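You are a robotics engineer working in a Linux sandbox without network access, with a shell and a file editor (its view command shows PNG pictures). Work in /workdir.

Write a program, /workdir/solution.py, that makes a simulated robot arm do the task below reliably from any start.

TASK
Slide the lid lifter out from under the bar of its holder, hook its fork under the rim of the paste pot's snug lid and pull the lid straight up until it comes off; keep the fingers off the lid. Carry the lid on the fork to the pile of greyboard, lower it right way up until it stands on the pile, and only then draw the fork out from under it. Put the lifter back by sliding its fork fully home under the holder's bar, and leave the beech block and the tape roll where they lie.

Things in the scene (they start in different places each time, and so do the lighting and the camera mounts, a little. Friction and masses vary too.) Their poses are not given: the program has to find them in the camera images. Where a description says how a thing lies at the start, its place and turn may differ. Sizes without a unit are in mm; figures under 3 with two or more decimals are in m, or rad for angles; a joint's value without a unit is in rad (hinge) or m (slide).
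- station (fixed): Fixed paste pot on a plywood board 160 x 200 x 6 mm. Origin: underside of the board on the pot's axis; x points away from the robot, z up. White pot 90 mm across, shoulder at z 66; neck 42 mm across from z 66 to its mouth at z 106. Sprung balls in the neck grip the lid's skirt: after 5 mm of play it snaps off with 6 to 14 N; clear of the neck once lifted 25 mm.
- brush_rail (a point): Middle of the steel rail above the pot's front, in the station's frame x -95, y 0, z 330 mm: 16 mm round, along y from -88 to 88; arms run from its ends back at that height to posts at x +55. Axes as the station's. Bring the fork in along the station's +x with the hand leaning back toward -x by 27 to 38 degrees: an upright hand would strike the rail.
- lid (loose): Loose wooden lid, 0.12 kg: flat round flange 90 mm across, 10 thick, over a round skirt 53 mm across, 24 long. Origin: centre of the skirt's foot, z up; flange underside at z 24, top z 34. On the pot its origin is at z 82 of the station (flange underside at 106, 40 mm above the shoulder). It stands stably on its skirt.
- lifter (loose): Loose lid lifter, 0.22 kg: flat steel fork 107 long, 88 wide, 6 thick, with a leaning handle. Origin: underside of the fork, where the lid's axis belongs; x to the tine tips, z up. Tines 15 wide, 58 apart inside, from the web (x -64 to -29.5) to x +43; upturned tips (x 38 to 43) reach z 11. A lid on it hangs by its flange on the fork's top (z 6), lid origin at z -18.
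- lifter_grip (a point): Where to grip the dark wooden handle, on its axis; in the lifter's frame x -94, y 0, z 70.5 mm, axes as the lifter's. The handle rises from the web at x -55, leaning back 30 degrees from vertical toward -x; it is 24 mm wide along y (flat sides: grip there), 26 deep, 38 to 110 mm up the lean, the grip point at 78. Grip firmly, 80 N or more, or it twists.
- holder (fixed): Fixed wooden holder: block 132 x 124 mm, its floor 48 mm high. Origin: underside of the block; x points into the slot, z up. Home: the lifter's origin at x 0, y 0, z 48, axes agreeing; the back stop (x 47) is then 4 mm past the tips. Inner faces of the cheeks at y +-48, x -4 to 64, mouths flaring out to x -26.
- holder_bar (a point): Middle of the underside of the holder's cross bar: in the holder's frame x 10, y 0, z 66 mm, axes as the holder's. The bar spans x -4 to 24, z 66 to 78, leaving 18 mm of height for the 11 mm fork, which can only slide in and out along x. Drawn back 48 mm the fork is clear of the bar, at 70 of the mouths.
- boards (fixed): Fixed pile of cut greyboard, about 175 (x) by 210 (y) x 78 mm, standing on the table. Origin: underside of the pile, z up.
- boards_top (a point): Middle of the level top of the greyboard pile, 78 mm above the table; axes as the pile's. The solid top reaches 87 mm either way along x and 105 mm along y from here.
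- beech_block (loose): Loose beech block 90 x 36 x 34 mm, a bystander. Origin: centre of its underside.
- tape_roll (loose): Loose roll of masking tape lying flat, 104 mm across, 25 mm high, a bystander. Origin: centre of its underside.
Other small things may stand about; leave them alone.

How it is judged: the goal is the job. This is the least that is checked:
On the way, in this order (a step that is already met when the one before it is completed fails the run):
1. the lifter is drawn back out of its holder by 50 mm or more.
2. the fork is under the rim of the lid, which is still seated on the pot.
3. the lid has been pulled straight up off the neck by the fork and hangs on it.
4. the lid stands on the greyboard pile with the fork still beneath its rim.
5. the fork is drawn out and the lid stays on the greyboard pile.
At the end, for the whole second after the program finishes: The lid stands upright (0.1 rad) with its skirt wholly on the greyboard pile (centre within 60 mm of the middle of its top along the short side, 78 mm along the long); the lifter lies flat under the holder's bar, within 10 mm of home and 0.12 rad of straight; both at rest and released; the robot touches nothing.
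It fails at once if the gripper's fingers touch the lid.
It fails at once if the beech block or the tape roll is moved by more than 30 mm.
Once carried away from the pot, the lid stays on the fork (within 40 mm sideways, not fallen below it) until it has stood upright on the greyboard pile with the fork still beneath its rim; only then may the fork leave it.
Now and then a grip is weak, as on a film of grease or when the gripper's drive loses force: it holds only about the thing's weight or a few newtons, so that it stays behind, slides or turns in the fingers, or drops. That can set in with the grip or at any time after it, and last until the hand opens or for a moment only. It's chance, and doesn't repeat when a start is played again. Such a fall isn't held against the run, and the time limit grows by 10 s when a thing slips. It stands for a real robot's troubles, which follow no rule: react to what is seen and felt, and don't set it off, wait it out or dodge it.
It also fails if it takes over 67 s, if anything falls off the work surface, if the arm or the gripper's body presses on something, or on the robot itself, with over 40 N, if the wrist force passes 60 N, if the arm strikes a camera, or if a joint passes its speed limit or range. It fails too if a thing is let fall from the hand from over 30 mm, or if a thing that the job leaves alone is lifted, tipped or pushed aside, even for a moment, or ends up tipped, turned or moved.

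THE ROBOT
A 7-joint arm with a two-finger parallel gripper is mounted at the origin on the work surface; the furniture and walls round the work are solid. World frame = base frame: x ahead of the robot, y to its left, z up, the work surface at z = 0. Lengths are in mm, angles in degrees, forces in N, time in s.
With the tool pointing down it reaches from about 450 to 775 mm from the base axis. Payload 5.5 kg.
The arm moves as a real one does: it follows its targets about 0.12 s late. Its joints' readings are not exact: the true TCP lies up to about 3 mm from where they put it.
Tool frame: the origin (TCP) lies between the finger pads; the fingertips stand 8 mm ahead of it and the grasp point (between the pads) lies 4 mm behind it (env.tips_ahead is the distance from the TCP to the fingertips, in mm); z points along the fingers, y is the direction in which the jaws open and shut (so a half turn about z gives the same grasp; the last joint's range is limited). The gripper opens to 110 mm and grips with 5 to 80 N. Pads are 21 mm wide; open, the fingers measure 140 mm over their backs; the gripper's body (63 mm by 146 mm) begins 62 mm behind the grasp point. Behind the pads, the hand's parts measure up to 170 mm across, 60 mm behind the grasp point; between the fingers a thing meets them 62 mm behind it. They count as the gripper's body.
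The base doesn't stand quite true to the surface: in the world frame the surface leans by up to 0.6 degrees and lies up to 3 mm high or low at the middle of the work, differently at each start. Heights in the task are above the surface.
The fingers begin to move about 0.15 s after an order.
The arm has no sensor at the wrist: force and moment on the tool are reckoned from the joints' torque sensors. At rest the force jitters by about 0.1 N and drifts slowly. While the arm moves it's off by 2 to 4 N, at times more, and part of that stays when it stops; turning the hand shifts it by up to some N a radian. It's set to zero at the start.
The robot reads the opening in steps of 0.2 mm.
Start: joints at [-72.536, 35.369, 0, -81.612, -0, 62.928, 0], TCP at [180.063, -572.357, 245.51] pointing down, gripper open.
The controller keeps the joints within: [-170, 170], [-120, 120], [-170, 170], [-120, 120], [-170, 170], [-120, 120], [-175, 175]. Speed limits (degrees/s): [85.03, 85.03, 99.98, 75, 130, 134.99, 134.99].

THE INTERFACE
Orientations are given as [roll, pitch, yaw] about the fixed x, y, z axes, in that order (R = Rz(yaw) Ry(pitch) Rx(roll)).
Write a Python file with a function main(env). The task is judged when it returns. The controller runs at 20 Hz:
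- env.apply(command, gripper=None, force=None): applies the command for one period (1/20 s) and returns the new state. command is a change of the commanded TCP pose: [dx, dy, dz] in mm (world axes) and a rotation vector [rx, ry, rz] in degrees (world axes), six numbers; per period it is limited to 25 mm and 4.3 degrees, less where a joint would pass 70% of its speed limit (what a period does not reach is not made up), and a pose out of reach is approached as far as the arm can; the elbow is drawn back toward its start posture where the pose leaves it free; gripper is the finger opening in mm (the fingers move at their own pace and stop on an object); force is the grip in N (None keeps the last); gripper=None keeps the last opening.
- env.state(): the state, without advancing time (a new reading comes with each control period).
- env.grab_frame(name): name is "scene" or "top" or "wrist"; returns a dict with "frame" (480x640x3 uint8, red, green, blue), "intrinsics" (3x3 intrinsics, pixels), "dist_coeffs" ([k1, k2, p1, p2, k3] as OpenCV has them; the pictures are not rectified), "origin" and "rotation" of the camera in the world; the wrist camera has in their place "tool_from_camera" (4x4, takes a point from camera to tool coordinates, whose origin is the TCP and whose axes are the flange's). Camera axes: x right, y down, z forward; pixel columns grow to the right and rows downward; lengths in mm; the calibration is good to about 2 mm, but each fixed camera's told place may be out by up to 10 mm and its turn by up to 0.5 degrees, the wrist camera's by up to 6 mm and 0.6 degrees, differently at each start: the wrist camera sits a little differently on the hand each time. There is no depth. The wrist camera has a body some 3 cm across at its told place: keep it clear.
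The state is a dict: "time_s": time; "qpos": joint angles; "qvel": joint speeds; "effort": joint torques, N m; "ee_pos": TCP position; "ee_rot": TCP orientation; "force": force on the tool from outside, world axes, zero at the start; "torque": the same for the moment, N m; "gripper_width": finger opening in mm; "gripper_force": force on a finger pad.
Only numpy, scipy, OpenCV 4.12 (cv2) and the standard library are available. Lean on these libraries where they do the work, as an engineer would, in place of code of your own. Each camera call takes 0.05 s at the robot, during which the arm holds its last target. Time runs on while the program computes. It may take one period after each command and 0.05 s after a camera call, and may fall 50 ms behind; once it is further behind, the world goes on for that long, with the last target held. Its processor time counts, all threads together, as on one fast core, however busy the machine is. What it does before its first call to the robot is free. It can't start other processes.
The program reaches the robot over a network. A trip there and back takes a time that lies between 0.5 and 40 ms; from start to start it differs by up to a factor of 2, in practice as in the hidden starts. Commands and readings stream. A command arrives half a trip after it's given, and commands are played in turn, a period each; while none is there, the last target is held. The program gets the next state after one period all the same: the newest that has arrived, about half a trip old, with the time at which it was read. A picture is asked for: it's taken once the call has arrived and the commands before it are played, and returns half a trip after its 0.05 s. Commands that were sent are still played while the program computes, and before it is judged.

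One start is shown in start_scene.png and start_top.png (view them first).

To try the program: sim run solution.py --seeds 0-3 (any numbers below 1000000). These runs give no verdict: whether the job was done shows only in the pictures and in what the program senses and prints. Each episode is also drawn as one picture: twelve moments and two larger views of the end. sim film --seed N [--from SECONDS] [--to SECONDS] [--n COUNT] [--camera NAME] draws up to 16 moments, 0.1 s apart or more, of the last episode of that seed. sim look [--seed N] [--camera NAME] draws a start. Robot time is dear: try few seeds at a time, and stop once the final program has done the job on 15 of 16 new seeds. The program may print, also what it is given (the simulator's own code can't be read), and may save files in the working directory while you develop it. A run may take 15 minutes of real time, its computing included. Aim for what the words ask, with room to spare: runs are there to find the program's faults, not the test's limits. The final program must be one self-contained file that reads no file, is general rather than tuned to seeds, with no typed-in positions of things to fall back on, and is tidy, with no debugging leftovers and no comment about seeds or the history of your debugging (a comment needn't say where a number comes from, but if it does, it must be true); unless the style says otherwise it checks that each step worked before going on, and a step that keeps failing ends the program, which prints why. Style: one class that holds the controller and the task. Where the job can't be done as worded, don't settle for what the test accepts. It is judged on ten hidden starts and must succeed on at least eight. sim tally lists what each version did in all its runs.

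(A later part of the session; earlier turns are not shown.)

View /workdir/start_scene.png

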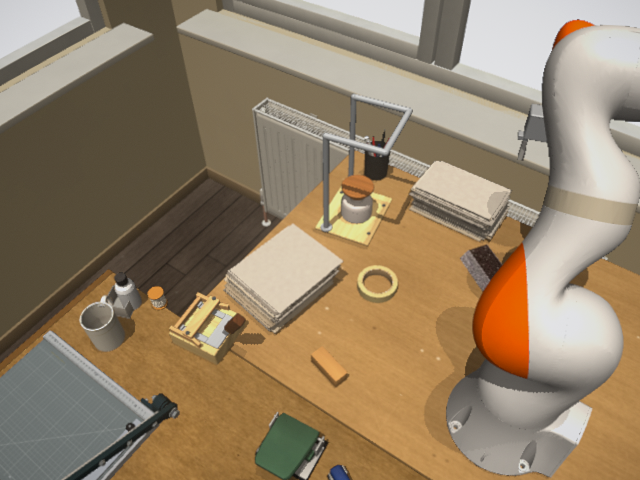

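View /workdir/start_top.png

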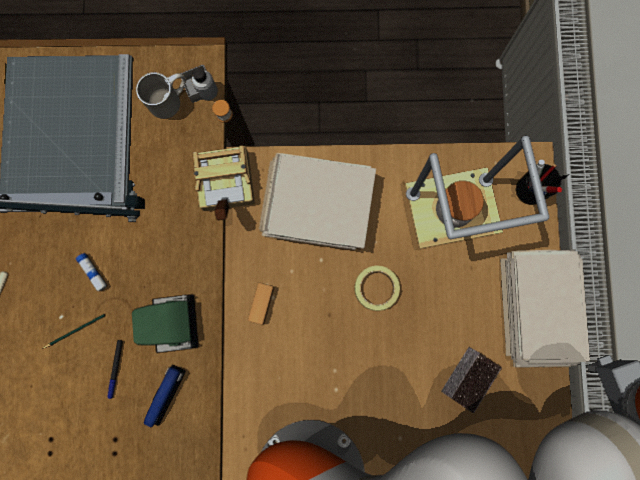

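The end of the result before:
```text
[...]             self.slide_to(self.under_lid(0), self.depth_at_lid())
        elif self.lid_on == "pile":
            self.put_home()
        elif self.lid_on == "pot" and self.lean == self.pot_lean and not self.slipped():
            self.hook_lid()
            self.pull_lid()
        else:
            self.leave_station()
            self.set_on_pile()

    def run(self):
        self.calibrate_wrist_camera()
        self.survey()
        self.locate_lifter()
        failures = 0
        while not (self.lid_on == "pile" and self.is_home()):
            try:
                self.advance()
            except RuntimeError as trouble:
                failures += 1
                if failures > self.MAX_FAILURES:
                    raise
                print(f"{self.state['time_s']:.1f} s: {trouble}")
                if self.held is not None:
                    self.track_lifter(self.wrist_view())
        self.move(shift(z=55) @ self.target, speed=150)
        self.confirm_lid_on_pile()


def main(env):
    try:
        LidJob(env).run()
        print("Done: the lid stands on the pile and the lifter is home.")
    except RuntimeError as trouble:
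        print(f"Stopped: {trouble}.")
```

```bash
cd /workdir && cmp cur.py solution.py && wc -l solution.py && sim run solution.py --seeds 100-103
```

```bash
cd /workdir && cat solution.py | head -520
```

```text
955 solution.py
seed 100: ran (43.48 s, 0.08 s of it while the program computed)
  peaks (forces smoothed over 0.04 s; joint_speed as a share of its limit): {'wrist_N': 20.73, 'joint_speed': 0.55}
  printed:
    Done: the lid stands on the pile and the lifter is home.
seed 101: ran (46.64 s, 0.09 s of it while the program computed)
  peaks (forces smoothed over 0.04 s; joint_speed as a share of its limit): {'wrist_N': 11.44, 'joint_speed': 0.66}
  printed:
    15.5 s: the grip has lost force
    Done: the lid stands on the pile and the lifter is home.
seed 102: ran (44.83 s, 0.09 s of it while the program computed)
  peaks (forces smoothed over 0.04 s; joint_speed as a share of its limit): {'wrist_N': 11.81, 'joint_speed': 0.7}
  printed:
    Done: the lid stands on the pile and the lifter is home.
seed 103: ran (47.93 s)
  peaks (forces smoothed over 0.04 s; joint_speed as a share of its limit): {'wrist_N': 13.18, 'joint_speed': 0.64}
  printed:
    32.8 s: the grip has lost force
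    34.8 s: the grip has lost force
    Done: the lid stands on the pile and the lifter is home.
seed 100 drawn, picture: /workdir/pics/film_54_100.png
seed 101 drawn, picture: /workdir/pics/film_54_101.png
seed 102 drawn, picture: /workdir/pics/film_54_102.png
seed 103 drawn, picture: /workdir/pics/film_54_103.png
4 run
```

```text
"""Take the paste pot's lid off with the lid lifter, stand it on the greyboard pile, put the lifter back.

The fork goes under the lid from the station's side, not along its +x, and the hand leans about 50
degrees there, not 27 to 38. Along +x this arm's elbow limit puts many stations out of reach, and at
27 to 38 degrees the wrist camera would rise into the rail. The holder in turn can only be reached
with a nearly upright hand, so the grip is changed twice, while the lifter lies on the pile.
"""
from itertools import islice, product
from operator import itemgetter
from types import SimpleNamespace

import cv2
import numpy as np
from scipy.ndimage import uniform_filter1d
from scipy.spatial.transform import Rotation

cv2.setNumThreads(1)


# ---------------------------------------------------------------- poses (4 x 4, mm and degrees)

def pose(xyz=(0, 0, 0), roll=0.0, pitch=0.0, yaw=0.0):
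    T = np.eye(4)
    T[:3, :3] = Rotation.from_euler("xyz", [roll, pitch, yaw], degrees=True).as_matrix()
    T[:3, 3] = xyz
    return T


def shift(x=0.0, y=0.0, z=0.0):
    T = np.eye(4)
    T[:3, 3] = x, y, z
    return T


def move_points(T, points):
    return np.asarray(points) @ T[:3, :3].T + T[:3, 3]


def yaw_of(T):
    return np.degrees(np.arctan2(T[1, 0], T[0, 0]))


def pitch_of(T):
    return np.degrees(np.arctan2(-T[2, 0], T[2, 2]))


def distance(A, B):
    return np.linalg.norm(A[:3, 3] - B[:3, 3])


def turn_between(A, B):
    """World rotation vector, in degrees, that takes pose A to pose B."""
    return Rotation.from_matrix(B[:3, :3] @ A[:3, :3].T).as_rotvec(degrees=True)


inv = np.linalg.inv
share_of = itemgetter(1)


# ---------------------------------------------------------------- shapes of the things

def box(x0, x1, y0, y1, z0, z1):
    return np.array([(x, y, z) for x in (x0, x1) for y in (y0, y1) for z in (z0, z1)], float)


def disc(radius, z0, z1, n=32):
    a = np.arange(n) * 2 * np.pi / n
    return np.array([(radius * np.cos(t), radius * np.sin(t), z) for t in a for z in (z0, z1)])


def rod(a, b, radius):
    a, b = np.array(a, float), np.array(b, float)
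    R = Rotation.align_vectors([b - a], [(0, 0, 1)])[0]
    return a + R.apply(disc(radius, 0, np.linalg.norm(b - a), 12))


def rounded(corners, radius):
    """A box grown by radius on all sides, with round edges."""
    ways = np.array([way for way in product((0, 1), repeat=3) if any(way)], float)
    ways *= radius / np.linalg.norm(ways, axis=1, keepdims=True)
    return np.vstack([corner + ways * np.sign(corner - corners.mean(axis=0)) for corner in corners])


def mirrored(part):
    return [part, part * (1, -1, 1)]


# A model is a list of layers, the later ones in front. A layer is (convex parts, tint): tint is
# +1 if it is warmer in colour than what lies round it, -1 if colder, 0 if that is not known.
# The shapes are those seen in the pictures, with bevelled and rounded edges.
HANDLE_AXES = pose((-55, 0, 3), pitch=-30)
FORK = [box(-63.7, -29.7, -43.7, 43.7, 0.6, 5.4), *mirrored(box(-31, 42.7, 29.3, 43.7, 0.6, 5.4)),
        *mirrored(box(38, 42.7, 29.3, 43.7, 5, 10.4))]
STEM = [move_points(HANDLE_AXES, box(-6, 6, -7, 7, 0, 40))]
HANDLE = [move_points(HANDLE_AXES, rounded(box(-8.2, 8.8, -7.1, 7.1, 42.7, 105.5), 4.5))]
LIFTER = [(FORK + STEM, -1), (HANDLE, 0)]
FLANGE = [np.vstack([disc(44.5, 27, 31, 48), disc(41, 24, 34)])]
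LID = [(FLANGE + [disc(26.5, 0, 24)], 1)]
BAR = [box(-4, 24, -58, 58, 66, 78)]
CHEEKS = [*mirrored(box(-4, 64, 48, 58, 48, 66)), box(47, 57, -48, 48, 48, 66)]
HOLDER = [(CHEEKS, 0), (BAR, 0), (mirrored(disc(5, 78, 80, 12) + (10, 53, 0)), -1)]
HOME = shift(z=48)                  # lifter in the holder's frame
LOADED_HOLDER = [([part + HOME[:3, 3] for part in parts], tint) for parts, tint in LIFTER] + HOLDER
PILE_TOP = box(-96, 96, -112, 112, 70, 78)
PILE = [([PILE_TOP], -1)]
TUBES = [((-95, -88, 330), (-95, 88, 330)),
         *[((-95, y, 330), (55, y, 330)) for y in (-88, 88)],
         *[((55, y, 6), (55, y, 330)) for y in (-88, 88)]]
RAILS = [rod(a, b, 8) for a, b in TUBES]
STATION = [([FLANGE[0] + (0, 0, 82)], 1), (RAILS, -1)]


def pads(width):
    return mirrored(box(-10, 10, width / 2, width / 2 + 2, -18.3, 8))


# ---------------------------------------------------------------- vision

def make_view(shot, camera_pose):
    """A picture as planes of warmth of colour, redness and brightness, with its camera."""
    red, green, blue = cv2.split(cv2.GaussianBlur(shot["frame"].astype(np.float32), (0, 0), 0.7))
    warmth = (red - blue) / (red + blue + 30)
    redness = (red - green) / (red + green + 10)
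    light = red + green + blue
    return SimpleNamespace(features=cv2.merge([warmth, redness, light * (0.15 / light.mean())]),
                           warmth=warmth, redness=redness, pose=camera_pose,
                           K=np.array(shot["intrinsics"]), k1=float(shot["dist_coeffs"][0]))


def project(view, points):
    p = (points - view.pose[:3, 3]) @ view.pose[:3, :3]
    xy = np.clip(p[..., :2] / np.maximum(p[..., 2:], 1.0), -1.6, 1.6)
    xy = xy * (1 + view.k1 * (xy ** 2).sum(-1, keepdims=True))
    return xy * view.K[[0, 1], [0, 1]] + view.K[:2, 2]


def sample(image, uv):
    return cv2.remap(image, uv.astype(np.float32), None, cv2.INTER_LINEAR, borderMode=cv2.BORDER_REPLICATE)


def outline(view, model, T, screens=(), spacing=4.0):
    """Visible outline of a model at pose T: model points, outward picture normals and tints.

    screens are convex parts in world coordinates that stand in front of the model."""
    covered = np.ones(view.features.shape[:2], np.uint8)
    covered[4:-4, 4:-4] = 0
    found = []
    for parts, tint in [([move_points(inv(T), s) for s in screens], None), *model[::-1]]:
        points, normals = [], []
        for part in parts:
            uv = project(view, move_points(T, part))
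            hull = cv2.convexHull(uv.astype(np.float32), returnPoints=False).ravel()
            cv2.fillConvexPoly(covered, np.rint(uv[hull] * 16).astype(np.int32), 1, shift=4)
            sides = uv[np.roll(hull, -1)] - uv[hull]
            lengths = np.linalg.norm(sides, axis=1) + 1e-9
            ends = np.cumsum(lengths)
            along = np.arange(spacing / 2, ends[-1], spacing)
            i = np.searchsorted(ends, along)
            t = ((ends[i] - along) / lengths[i])[:, None]
            points.append(part[hull[i]] * t + part[np.roll(hull, -1)[i]] * (1 - t))
            normals.append(sides[i, ::-1] * (1, -1) / lengths[i, None])
        if tint is not None:
            points, normals = np.vstack(points), np.vstack(normals)
            outside = project(view, move_points(T, points)) + 2.5 * normals
            u, v = np.clip(np.rint(outside).astype(int), 0, np.array(covered.shape[::-1]) - 1).T
            free = covered[v, u] == 0
            found.append(np.c_[points, normals, np.full(len(points), tint)][free])
    found = np.vstack(found)
    return found[:, :3], found[:, 3:5], found[:, 5]


def edge_strength(view, uv, normals, tints, half_step):
    """Contrast, from 0 to 1, across the normals at the picture points uv (points x trials x 2)."""
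    step = normals[:, None] * half_step
    change = sample(view.features, uv - step) - sample(view.features, uv + step)
    tints = tints[:, None, None]
    change[..., :2] = np.where(change[..., :2] * tints < 0, 0, change[..., :2])
    contrast = np.linalg.norm(change, axis=-1)
    return contrast / (contrast + 0.04)


def fit(view, model, T, spread, search=0.0, screens=(), pivot=(0, 0, 0)):
    """Pull a model from pose T onto the edges in a picture; returns its pose and the share of
    its outline that lies on an edge.

    spread holds how far T may be wrong along and about the model's own axes (mm, degrees; turns
    are about pivot), and search how far off it may be in the picture, in pixels."""
    spread = np.maximum(np.array(spread, float), 1e-4)

    def moved(d):
        return T @ shift(*(pivot + d[:3])) @ pose((0, 0, 0), *d[3:]) @ shift(*np.negative(pivot))

    d = np.zeros(6)
    for n, reach in enumerate((6, 4, 3, 2.5, 2.5)):
        if n in (0, 2):
            points, normals, tints = outline(view, model, moved(d), screens)
        if len(points) < 12:
            return T, 0.0
        uv = project(view, move_points(moved(d), points))
        slopes = np.stack([((project(view, move_points(moved(d + 0.1 * e), points)) - uv) * normals).sum(1) / 0.1
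                           for e in np.eye(6)], axis=1)
        start = np.zeros(2)
        if n == 0 and search:
            steps = np.arange(-search, search + 1, 2.0)
            shifts = np.stack(np.meshgrid(steps, steps), -1).reshape(-1, 2)
            few = slice(None, None, 1 + len(uv) // 100)
            scores = edge_strength(view, uv[few, None] + shifts, normals[few], tints[few], 2.0).mean(0)
            start = shifts[np.argmax(scores)]
        offsets = np.arange(-reach, reach + 0.1, 0.25)
        strength = edge_strength(view, (uv + start)[:, None] + normals[:, None] * offsets[:, None],
                                 normals, tints, 1.0)
        best = np.argmax(strength * (1 - 0.1 * (offsets / reach) ** 2), axis=1)
        peak = strength[np.arange(len(uv)), best] * (abs(offsets[best]) < reach)
        gaps = offsets[best] + normals @ start
        left, weights = offsets[best], peak
        for _ in range(4):
            weights = peak ** 2 / (1 + (left / (0.3 * reach)) ** 2) ** 2
            step = np.linalg.solve(slopes.T * weights @ slopes + np.diag(spread ** -2.0),
                                   slopes.T * weights @ gaps - d / spread ** 2)
            left = gaps - slopes @ step
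        d = d + step
    return moved(d), np.sum((abs(left) < 1.2) & (peak > 0.25)) / (len(left) + 5)


def find_flat(view, plane, height, patches, yaws=(0,), count=1, cell=4.0):
    """Search the table ahead of the robot for a flat pattern in a feature plane, at a given height.

    patches are (convex part, value), painted in turn. Returns the count best poses on the table."""
    xs, ys = np.arange(300, 900, cell), np.arange(-560, 560, cell)
    X, Y = np.meshgrid(xs, ys)
    plan = sample(plane, project(view, np.dstack([X, Y, np.full_like(X, height)])))
    half = int(max(np.hypot(*part[:, :2].T).max() for part, _ in patches) / cell)
    costs = []
    for yaw in yaws:
        template, mask = np.zeros((2, 2 * half + 1, 2 * half + 1), np.float32)
        for part, value in patches:
            corners = move_points(pose(yaw=yaw), part)[:, :2] / cell + half
            hull = cv2.convexHull(np.rint(corners * 16).astype(np.int32))
            cv2.fillConvexPoly(template, hull, value, shift=4)
            cv2.fillConvexPoly(mask, hull, 1, shift=4)
        costs.append(cv2.matchTemplate(plan, template, cv2.TM_SQDIFF, mask=mask) / mask.sum())
    cost = np.min(costs, axis=0)
    j, i = np.nonzero(cost == cv2.erode(cost, np.ones((half, half), np.uint8)))
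    turn = np.argmin(costs, axis=0)
    return [pose((xs[i[k] + half], ys[j[k] + half], 0), yaw=yaws[turn[j[k], i[k]]])
            for k in np.argsort(cost[j, i])[:count]]


def turned_to_rail(view, station):
    """The station turned about the pot's axis so that its rail lies best on the picture's edges."""
    points, normals, tints = outline(view, STATION[1:], station)
    turned = [station @ pose(yaw=yaw) for yaw in range(-30, 31, 3)]
    uv = np.stack([project(view, move_points(T, points)) for T in turned], axis=1)
    return turned[np.argmax(edge_strength(view, uv, normals, tints, 3.0).mean(axis=0))]


def handle_spots(view, height):
    """Where the rays through the largest blobs of the handle's red-brown hue meet a level plane."""
    mask = np.uint8((view.redness > 0.55 * view.warmth + 0.015) & (view.warmth > 0.05))
    mask = cv2.morphologyEx(mask, cv2.MORPH_OPEN, np.ones((7, 7), np.uint8))
    _, _, stats, centres = cv2.connectedComponentsWithStats(mask)
    centres = centres[1 + np.argsort(-stats[1:, cv2.CC_STAT_AREA])[:2]]
    rays = np.c_[centres, np.ones(len(centres))] @ (view.pose[:3, :3] @ inv(view.K)).T
    return view.pose[:3, 3] + rays * (height - view.pose[2, 3]) / rays[:, 2:]


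def best_fit(view, model, guesses, *args, **kwargs):
    return max((fit(view, model, T, *args, **kwargs) for T in guesses), key=share_of, default=(np.eye(4), 0.0))


# ---------------------------------------------------------------- the arm and its paths

# The hand frame has its origin at the grasp point, x toward the wrist camera and z up the hand.
HAND_TO_TOOL = pose(pitch=180) @ shift(z=4)
WRIST = np.array([0, 0, 271.5])     # centre of the wrist joints, in the hand frame
SHOULDER = np.array([0, 0, 360.0])
REACH = (418, 785)                  # shoulder to wrist; the elbow's limit is met at 410.4
PERIOD = 0.05
TURN_SPEED = 60                     # degrees/s
GRIP_POINT = shift(-94, 0, 70.5)    # in the lifter's frame
SEATED = shift(z=82)                # the lid in the station's frame
ON_FORK = shift(z=-18)              # a hanging lid in the lifter's frame
HANGING = 50                        # droop of a fork that swings freely about the grip
# Rounded boxes (centre, half sizes, radius): fingers, gripper body, flange, wrist, its cap, camera.
HAND_SOLIDS = np.array([(0, 0, 25, 11, 46, 37, 0), (0, 0, 98, 31.5, 76, 37, 0), (0, 0, 185, 0, 0, 10, 55),
                        (*WRIST, 0, 0, 0, 82), (0, -62, WRIST[2], 15, 0, 0, 50), (79, 10, 124, 0, 0, 0, 22)])
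FORK_SOLID = np.array([(-10.5, 0, 5.5, 53.5, 44, 5.5, 0)])
LID_SOLID = np.array([(0, 0, -1, 30, 30, 17, 0)])
# Steps aside that a path may take before it rises, along and across the hand's heading.
SIDESTEPS = ((0, 0), (-50, 0), (0, 50), (0, -50), (50, 0), (-100, 0), (-60, 60), (-60, -60), (40, 70), (40, -70))


def hand_on(lifter, lean):
    """Pose of a hand that holds the lifter at its grip point, leaning back by lean."""
    return lifter @ GRIP_POINT @ pose(pitch=-lean)


def wrist_reach(hands):
    return np.linalg.norm(hands[..., :3, :3] @ WRIST + hands[..., :3, 3] - SHOULDER, axis=-1)


def distance_to(solids, frames, obstacles):
    """For each frame, the least distance of its rounded boxes from spheres (x, y, z, radius)."""
    local = (obstacles[:, :3] - frames[:, None, :3, 3]) @ frames[:, :3, :3]
    gaps = [np.linalg.norm(np.maximum(abs(local - s[:3]) - s[3:6], 0), axis=-1) - s[6] for s in solids]
    return (np.min(gaps, axis=0) - obstacles[:, 3]).min(axis=1)


def slab(T, half_x, half_y, top):
    """Spheres of no size over a level top."""
    X, Y = np.meshgrid(np.linspace(-half_x, half_x, 5), np.linspace(-half_y, half_y, 5))
    return np.c_[move_points(T, np.c_[X.ravel(), Y.ravel(), np.full(X.size, top)]), np.zeros(X.size)]


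def path_through(hands, speed):
    """Hand poses, one a period, along straight legs through the given poses with rounded corners."""
    hands = np.array(hands)
    keys = np.c_[hands[:, :3, 3], Rotation.from_matrix(hands[:, :3, :3]).as_euler("xyz", degrees=True)]
    keys[:, 3:] = np.unwrap(keys[:, 3:], period=360, axis=0)
    wrists = hands[:, :3, :3] @ WRIST + hands[:, :3, 3]
    legs = [np.linalg.norm(np.diff(v, axis=0), axis=1) / limit
            for v, limit in ((keys[:, :3], speed), (wrists, max(speed, 280)), (keys[:, 3:], TURN_SPEED))]
    times = np.r_[0, np.cumsum(np.max(legs, axis=0) + 1e-6)]
    ease = 3 if speed < 100 else 5
    ticks = np.arange(1 - ease, times[-1] / PERIOD + ease) * PERIOD
    rows = np.column_stack([np.interp(ticks, times, column) for column in keys.T])
    for _ in range(2):
        rows = uniform_filter1d(rows, ease, axis=0, mode="nearest")
    path = np.tile(np.eye(4), (len(rows) - 1, 1, 1))
    path[:, :3, :3] = Rotation.from_euler("xyz", rows[1:, 3:], degrees=True).as_matrix()
    path[:, :3, 3] = rows[1:, :3]
    return path


class LidJob:
    """Controller and task. A check that fails raises RuntimeError; run() then looks again and goes on."""

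    OPEN = 56             # finger opening round the handle
    FIRM_GRIP = 80
    LIGHT_GRIP = 15       # holds the lifter but lets it be turned in the fingers
    FAST = 300            # mm/s
    DRAW_BACK = 72        # the fork is clear of the holder's mouths
    STAND_OFF = 95        # the fork is clear of the lid
    ENTRY = 8             # the fork's underside over the lid's foot, going under the rim
    PULL = 44             # from there to a lid that is clear of the neck
    CARRY_HEIGHT = 188    # over the table: even a fork that swings down clears the pile and the holder
    MAX_FAILURES = 6

    def __init__(self, env):
        self.env = env
        self.state = env.state()
        self.target = self.hand()
        self.grip_force = self.FIRM_GRIP
        self.camera = None                                  # wrist camera in the hand frame
        self.station = self.holder = self.pile = None       # poses of the fixed things
        self.frame = self.tops = None                       # obstacles: the rail's tubes, level tops
        self.holder_lean = self.pot_lean = self.pot_heading = None
        self.rest = None                                    # the lifter's place on the pile
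        self.held = None                                    # lifter in the hand frame, while gripped
        self.weak = False                                   # the pads' force has fallen off
        self.lean = None                                    # of the hand, when it gripped
        self.loose = None                                   # lifter in the world, while not gripped
        self.lost = False                                   # the loose lifter has to be searched for
        self.lid = None
        self.lid_on = "pot"                                 # then "fork", then "pile"

    # ------------------------------------------------------------ controller

    def hand(self):
        return pose(self.state["ee_pos"], *self.state["ee_rot"]) @ inv(HAND_TO_TOOL)

    def step(self, hand, gripper=None):
        old, new = self.target @ HAND_TO_TOOL, hand @ HAND_TO_TOOL
        self.state = self.env.apply(np.r_[new[:3, 3] - old[:3, 3], turn_between(old, new)],
                                    gripper=gripper, force=self.grip_force)
        self.target = hand

    def settle(self):
        for n in range(15):
            before = self.hand()
            self.step(self.target)
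            if n >= 2 and distance(before, self.hand()) < 0.15:
                break

    def follow(self, path, max_force, gripper=None):
        """Play a path; stop and return False if the force changes by more than max_force."""
        at_start = np.array(self.state["force"])
        for hand in path:
            self.step(hand, gripper)
            self.check_holding()
            if np.linalg.norm(self.state["force"] - at_start) > max_force:
                self.step(self.hand())
                self.settle()
                return False
        self.settle()
        return True

    def move(self, *hands, speed=FAST, max_force=22, gripper=None):
        for _ in range(3):
            if not self.follow(path_through([self.target, *hands], speed), max_force, gripper):
                raise RuntimeError("the hand met something on its way")
            if distance(self.hand(), hands[-1]) < 2.5:
                return
            # A joint's speed limit has cut the motion short: make up the rest.
            self.target, hands, speed = self.hand(), hands[-1:], min(speed, 90)
        raise RuntimeError("the hand does not get to its target")

    def move_lifter(self, *lifters, **kwargs):
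        self.move(*(T @ inv(self.held) for T in lifters), **kwargs)

    def fingers(self, opening):
        for n in range(30):
            width = self.state["gripper_width"]
            self.step(self.target, opening)
            if n >= 5 and abs(self.state["gripper_width"] - width) < 0.3:
                break

    # ------------------------------------------------------------ keeping clear

    def map_obstacles(self):
        tubes = np.vstack([np.linspace(a, b, int(np.linalg.norm(np.subtract(a, b)) / 15)) for a, b in TUBES])
        self.frame = np.c_[move_points(self.station, tubes), np.full(len(tubes), 8.0)]
        self.tops = np.vstack([slab(self.station, 32, 32, 106), slab(self.lid, 32, 32, 34),
                               slab(self.pile, 96, 112, 78), slab(self.holder @ shift(30), 34, 58, 80)])

    def clearance(self, hands, held, obstacles):
        hands = np.array(hands)
        gaps = [distance_to(HAND_SOLIDS, hands, obstacles)]
        if held is not None:
            solids = np.vstack([FORK_SOLID, LID_SOLID]) if self.lid_on == "fork" else FORK_SOLID
            gaps.append(distance_to(solids, hands @ held, obstacles))
        return np.min(gaps, axis=0)

    def plan(self, goal):
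        """Poses that lead to goal within reach and clear of things (straight, or aside and over), or None."""
        ends = np.array([self.target, goal])
        # A fork that hangs down may brush the tops as it is lifted out from between them.
        hanging = self.held is not None and self.droop() > 8
        zones = [(spheres, held, margin, self.clearance(ends, held, spheres)) for spheres, held, margin
                 in ((self.frame, self.held, 25), (self.tops, None if hanging else self.held, 15))]

        def passable(*hands):
            path = path_through(hands, self.FAST)[::2]
            reach = wrist_reach(path)
            if reach.min() < min(REACH[0], *wrist_reach(ends) - 1) or reach.max() > REACH[1]:
                return False
            # Near an end that is itself closer than the margin, it is enough to draw away.
            slack = 0.05 * np.linalg.norm(path[:, None, :3, 3] - ends[:, :3, 3], axis=-1) - 3
            return all((self.clearance(path, held, spheres) > np.minimum((at_ends + slack).min(1), margin)).all()
                       for spheres, held, margin, at_ends in zones)

        def ways_up(end, height):
            rise = height - end[2, 3]
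            for aside in SIDESTEPS:
                x, y, _ = move_points(pose(yaw=yaw_of(end)), (*aside, 0))
                way = [shift(x, y, min(15, rise)) @ end, shift(x, y, rise) @ end]
                if passable(end, *way):
                    yield way

        lowest = ends[:, 2, 3].max()
        if hanging or (self.held is not None and np.hypot(*(goal - self.target)[:2, 3]) > 80):
            lowest = max(lowest, self.CARRY_HEIGHT + GRIP_POINT[2, 3])
        elif passable(*ends):
            return [goal]
        for height in (lowest, lowest + 45, *(h for h in (330, 385, 445, 480) if h > lowest + 45)):
            for up, down in product(*(islice(ways_up(end, height), 3) for end in ends)):
                if passable(ends[0], *up, *down[::-1], goal):
                    return [*up, *down[::-1], goal]
        return None

    def travel(self, *goals, gripper=None):
        """Go to the first of the hand poses that a clear path leads to; returns its index."""
        for index, goal in enumerate(goals):
            way = self.plan(goal)
            if way:
                self.move(*way, gripper=gripper)
                return index
        raise RuntimeError("no clear path within the arm's reach")

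    def has_room(self, hand, gap):
        return (REACH[0] < wrist_reach(hand) < REACH[1]
                and self.clearance([hand], None, np.vstack([self.frame, self.tops]))[0] > gap)

    def choose_holder_lean(self):
        """The lean that lets the arm draw the lifter back, with room at the rail."""
        def merit(lean):
            hands = np.array([hand_on(self.holder @ HOME @ shift(x, 0, z), lean)
                              for x, z in ((0, 0), (0, 60), (-self.DRAW_BACK, 0), (-self.DRAW_BACK, 50))])
            gap = self.clearance(hands, None, self.frame).min()
            return min(wrist_reach(hands).min() - REACH[0], 0), min(gap, 30)

        self.holder_lean = max(range(20, -16, -5), key=merit)

    def choose_approach(self):
        """Heading and lean at the pot, coming from the pile's side, and the lifter's place on the pile."""
        side, low = np.sign((inv(self.station) @ self.pile)[1, 3]), SEATED[2, 3] + self.ENTRY

        def merit(option):
            lean, entry = option[0], self.station @ pose(yaw=-side * option[1])
            corners = [(-self.STAND_OFF, self.CARRY_HEIGHT), (-self.STAND_OFF, low), (0, low), (0, low + self.PULL)]
            hands = np.array([hand_on(entry @ shift(x, 0, z), lean)
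                              for a, b in zip(corners, np.roll(corners, -1, axis=0)) for x, z in np.linspace(a, b, 5)])
            gap = self.clearance(hands, inv(hand_on(np.eye(4), lean)), self.frame).min()
            reach = wrist_reach(hands)
            return min(reach.min() - REACH[0] - 12, REACH[1] - 25 - reach.max(), 0), min(gap, 18)

        self.pot_lean, turn = max(product((51, 47, 43), (78, 81, 75, 84, 72, 87, 69)), key=merit)
        self.pot_heading = yaw_of(self.station) - side * turn
        rests = [pose(self.pile[:3, 3] + (0, 0, 78), yaw=-side * yaw) for yaw in range(5, 90, 3)]
        self.rest = min(rests, key=lambda T: abs(wrist_reach(hand_on(T, self.pot_lean)) - 560))

    # ------------------------------------------------------------ seeing

    def fixed_view(self, name):
        shot = self.env.grab_frame(name)
        return make_view(shot, pose(shot["origin"], *shot["rotation"]))

    def wrist_view(self):
        """The wrist picture, with the hand's own parts that stand in it."""
        hand, half = self.hand(), self.state["gripper_width"] / 2
```

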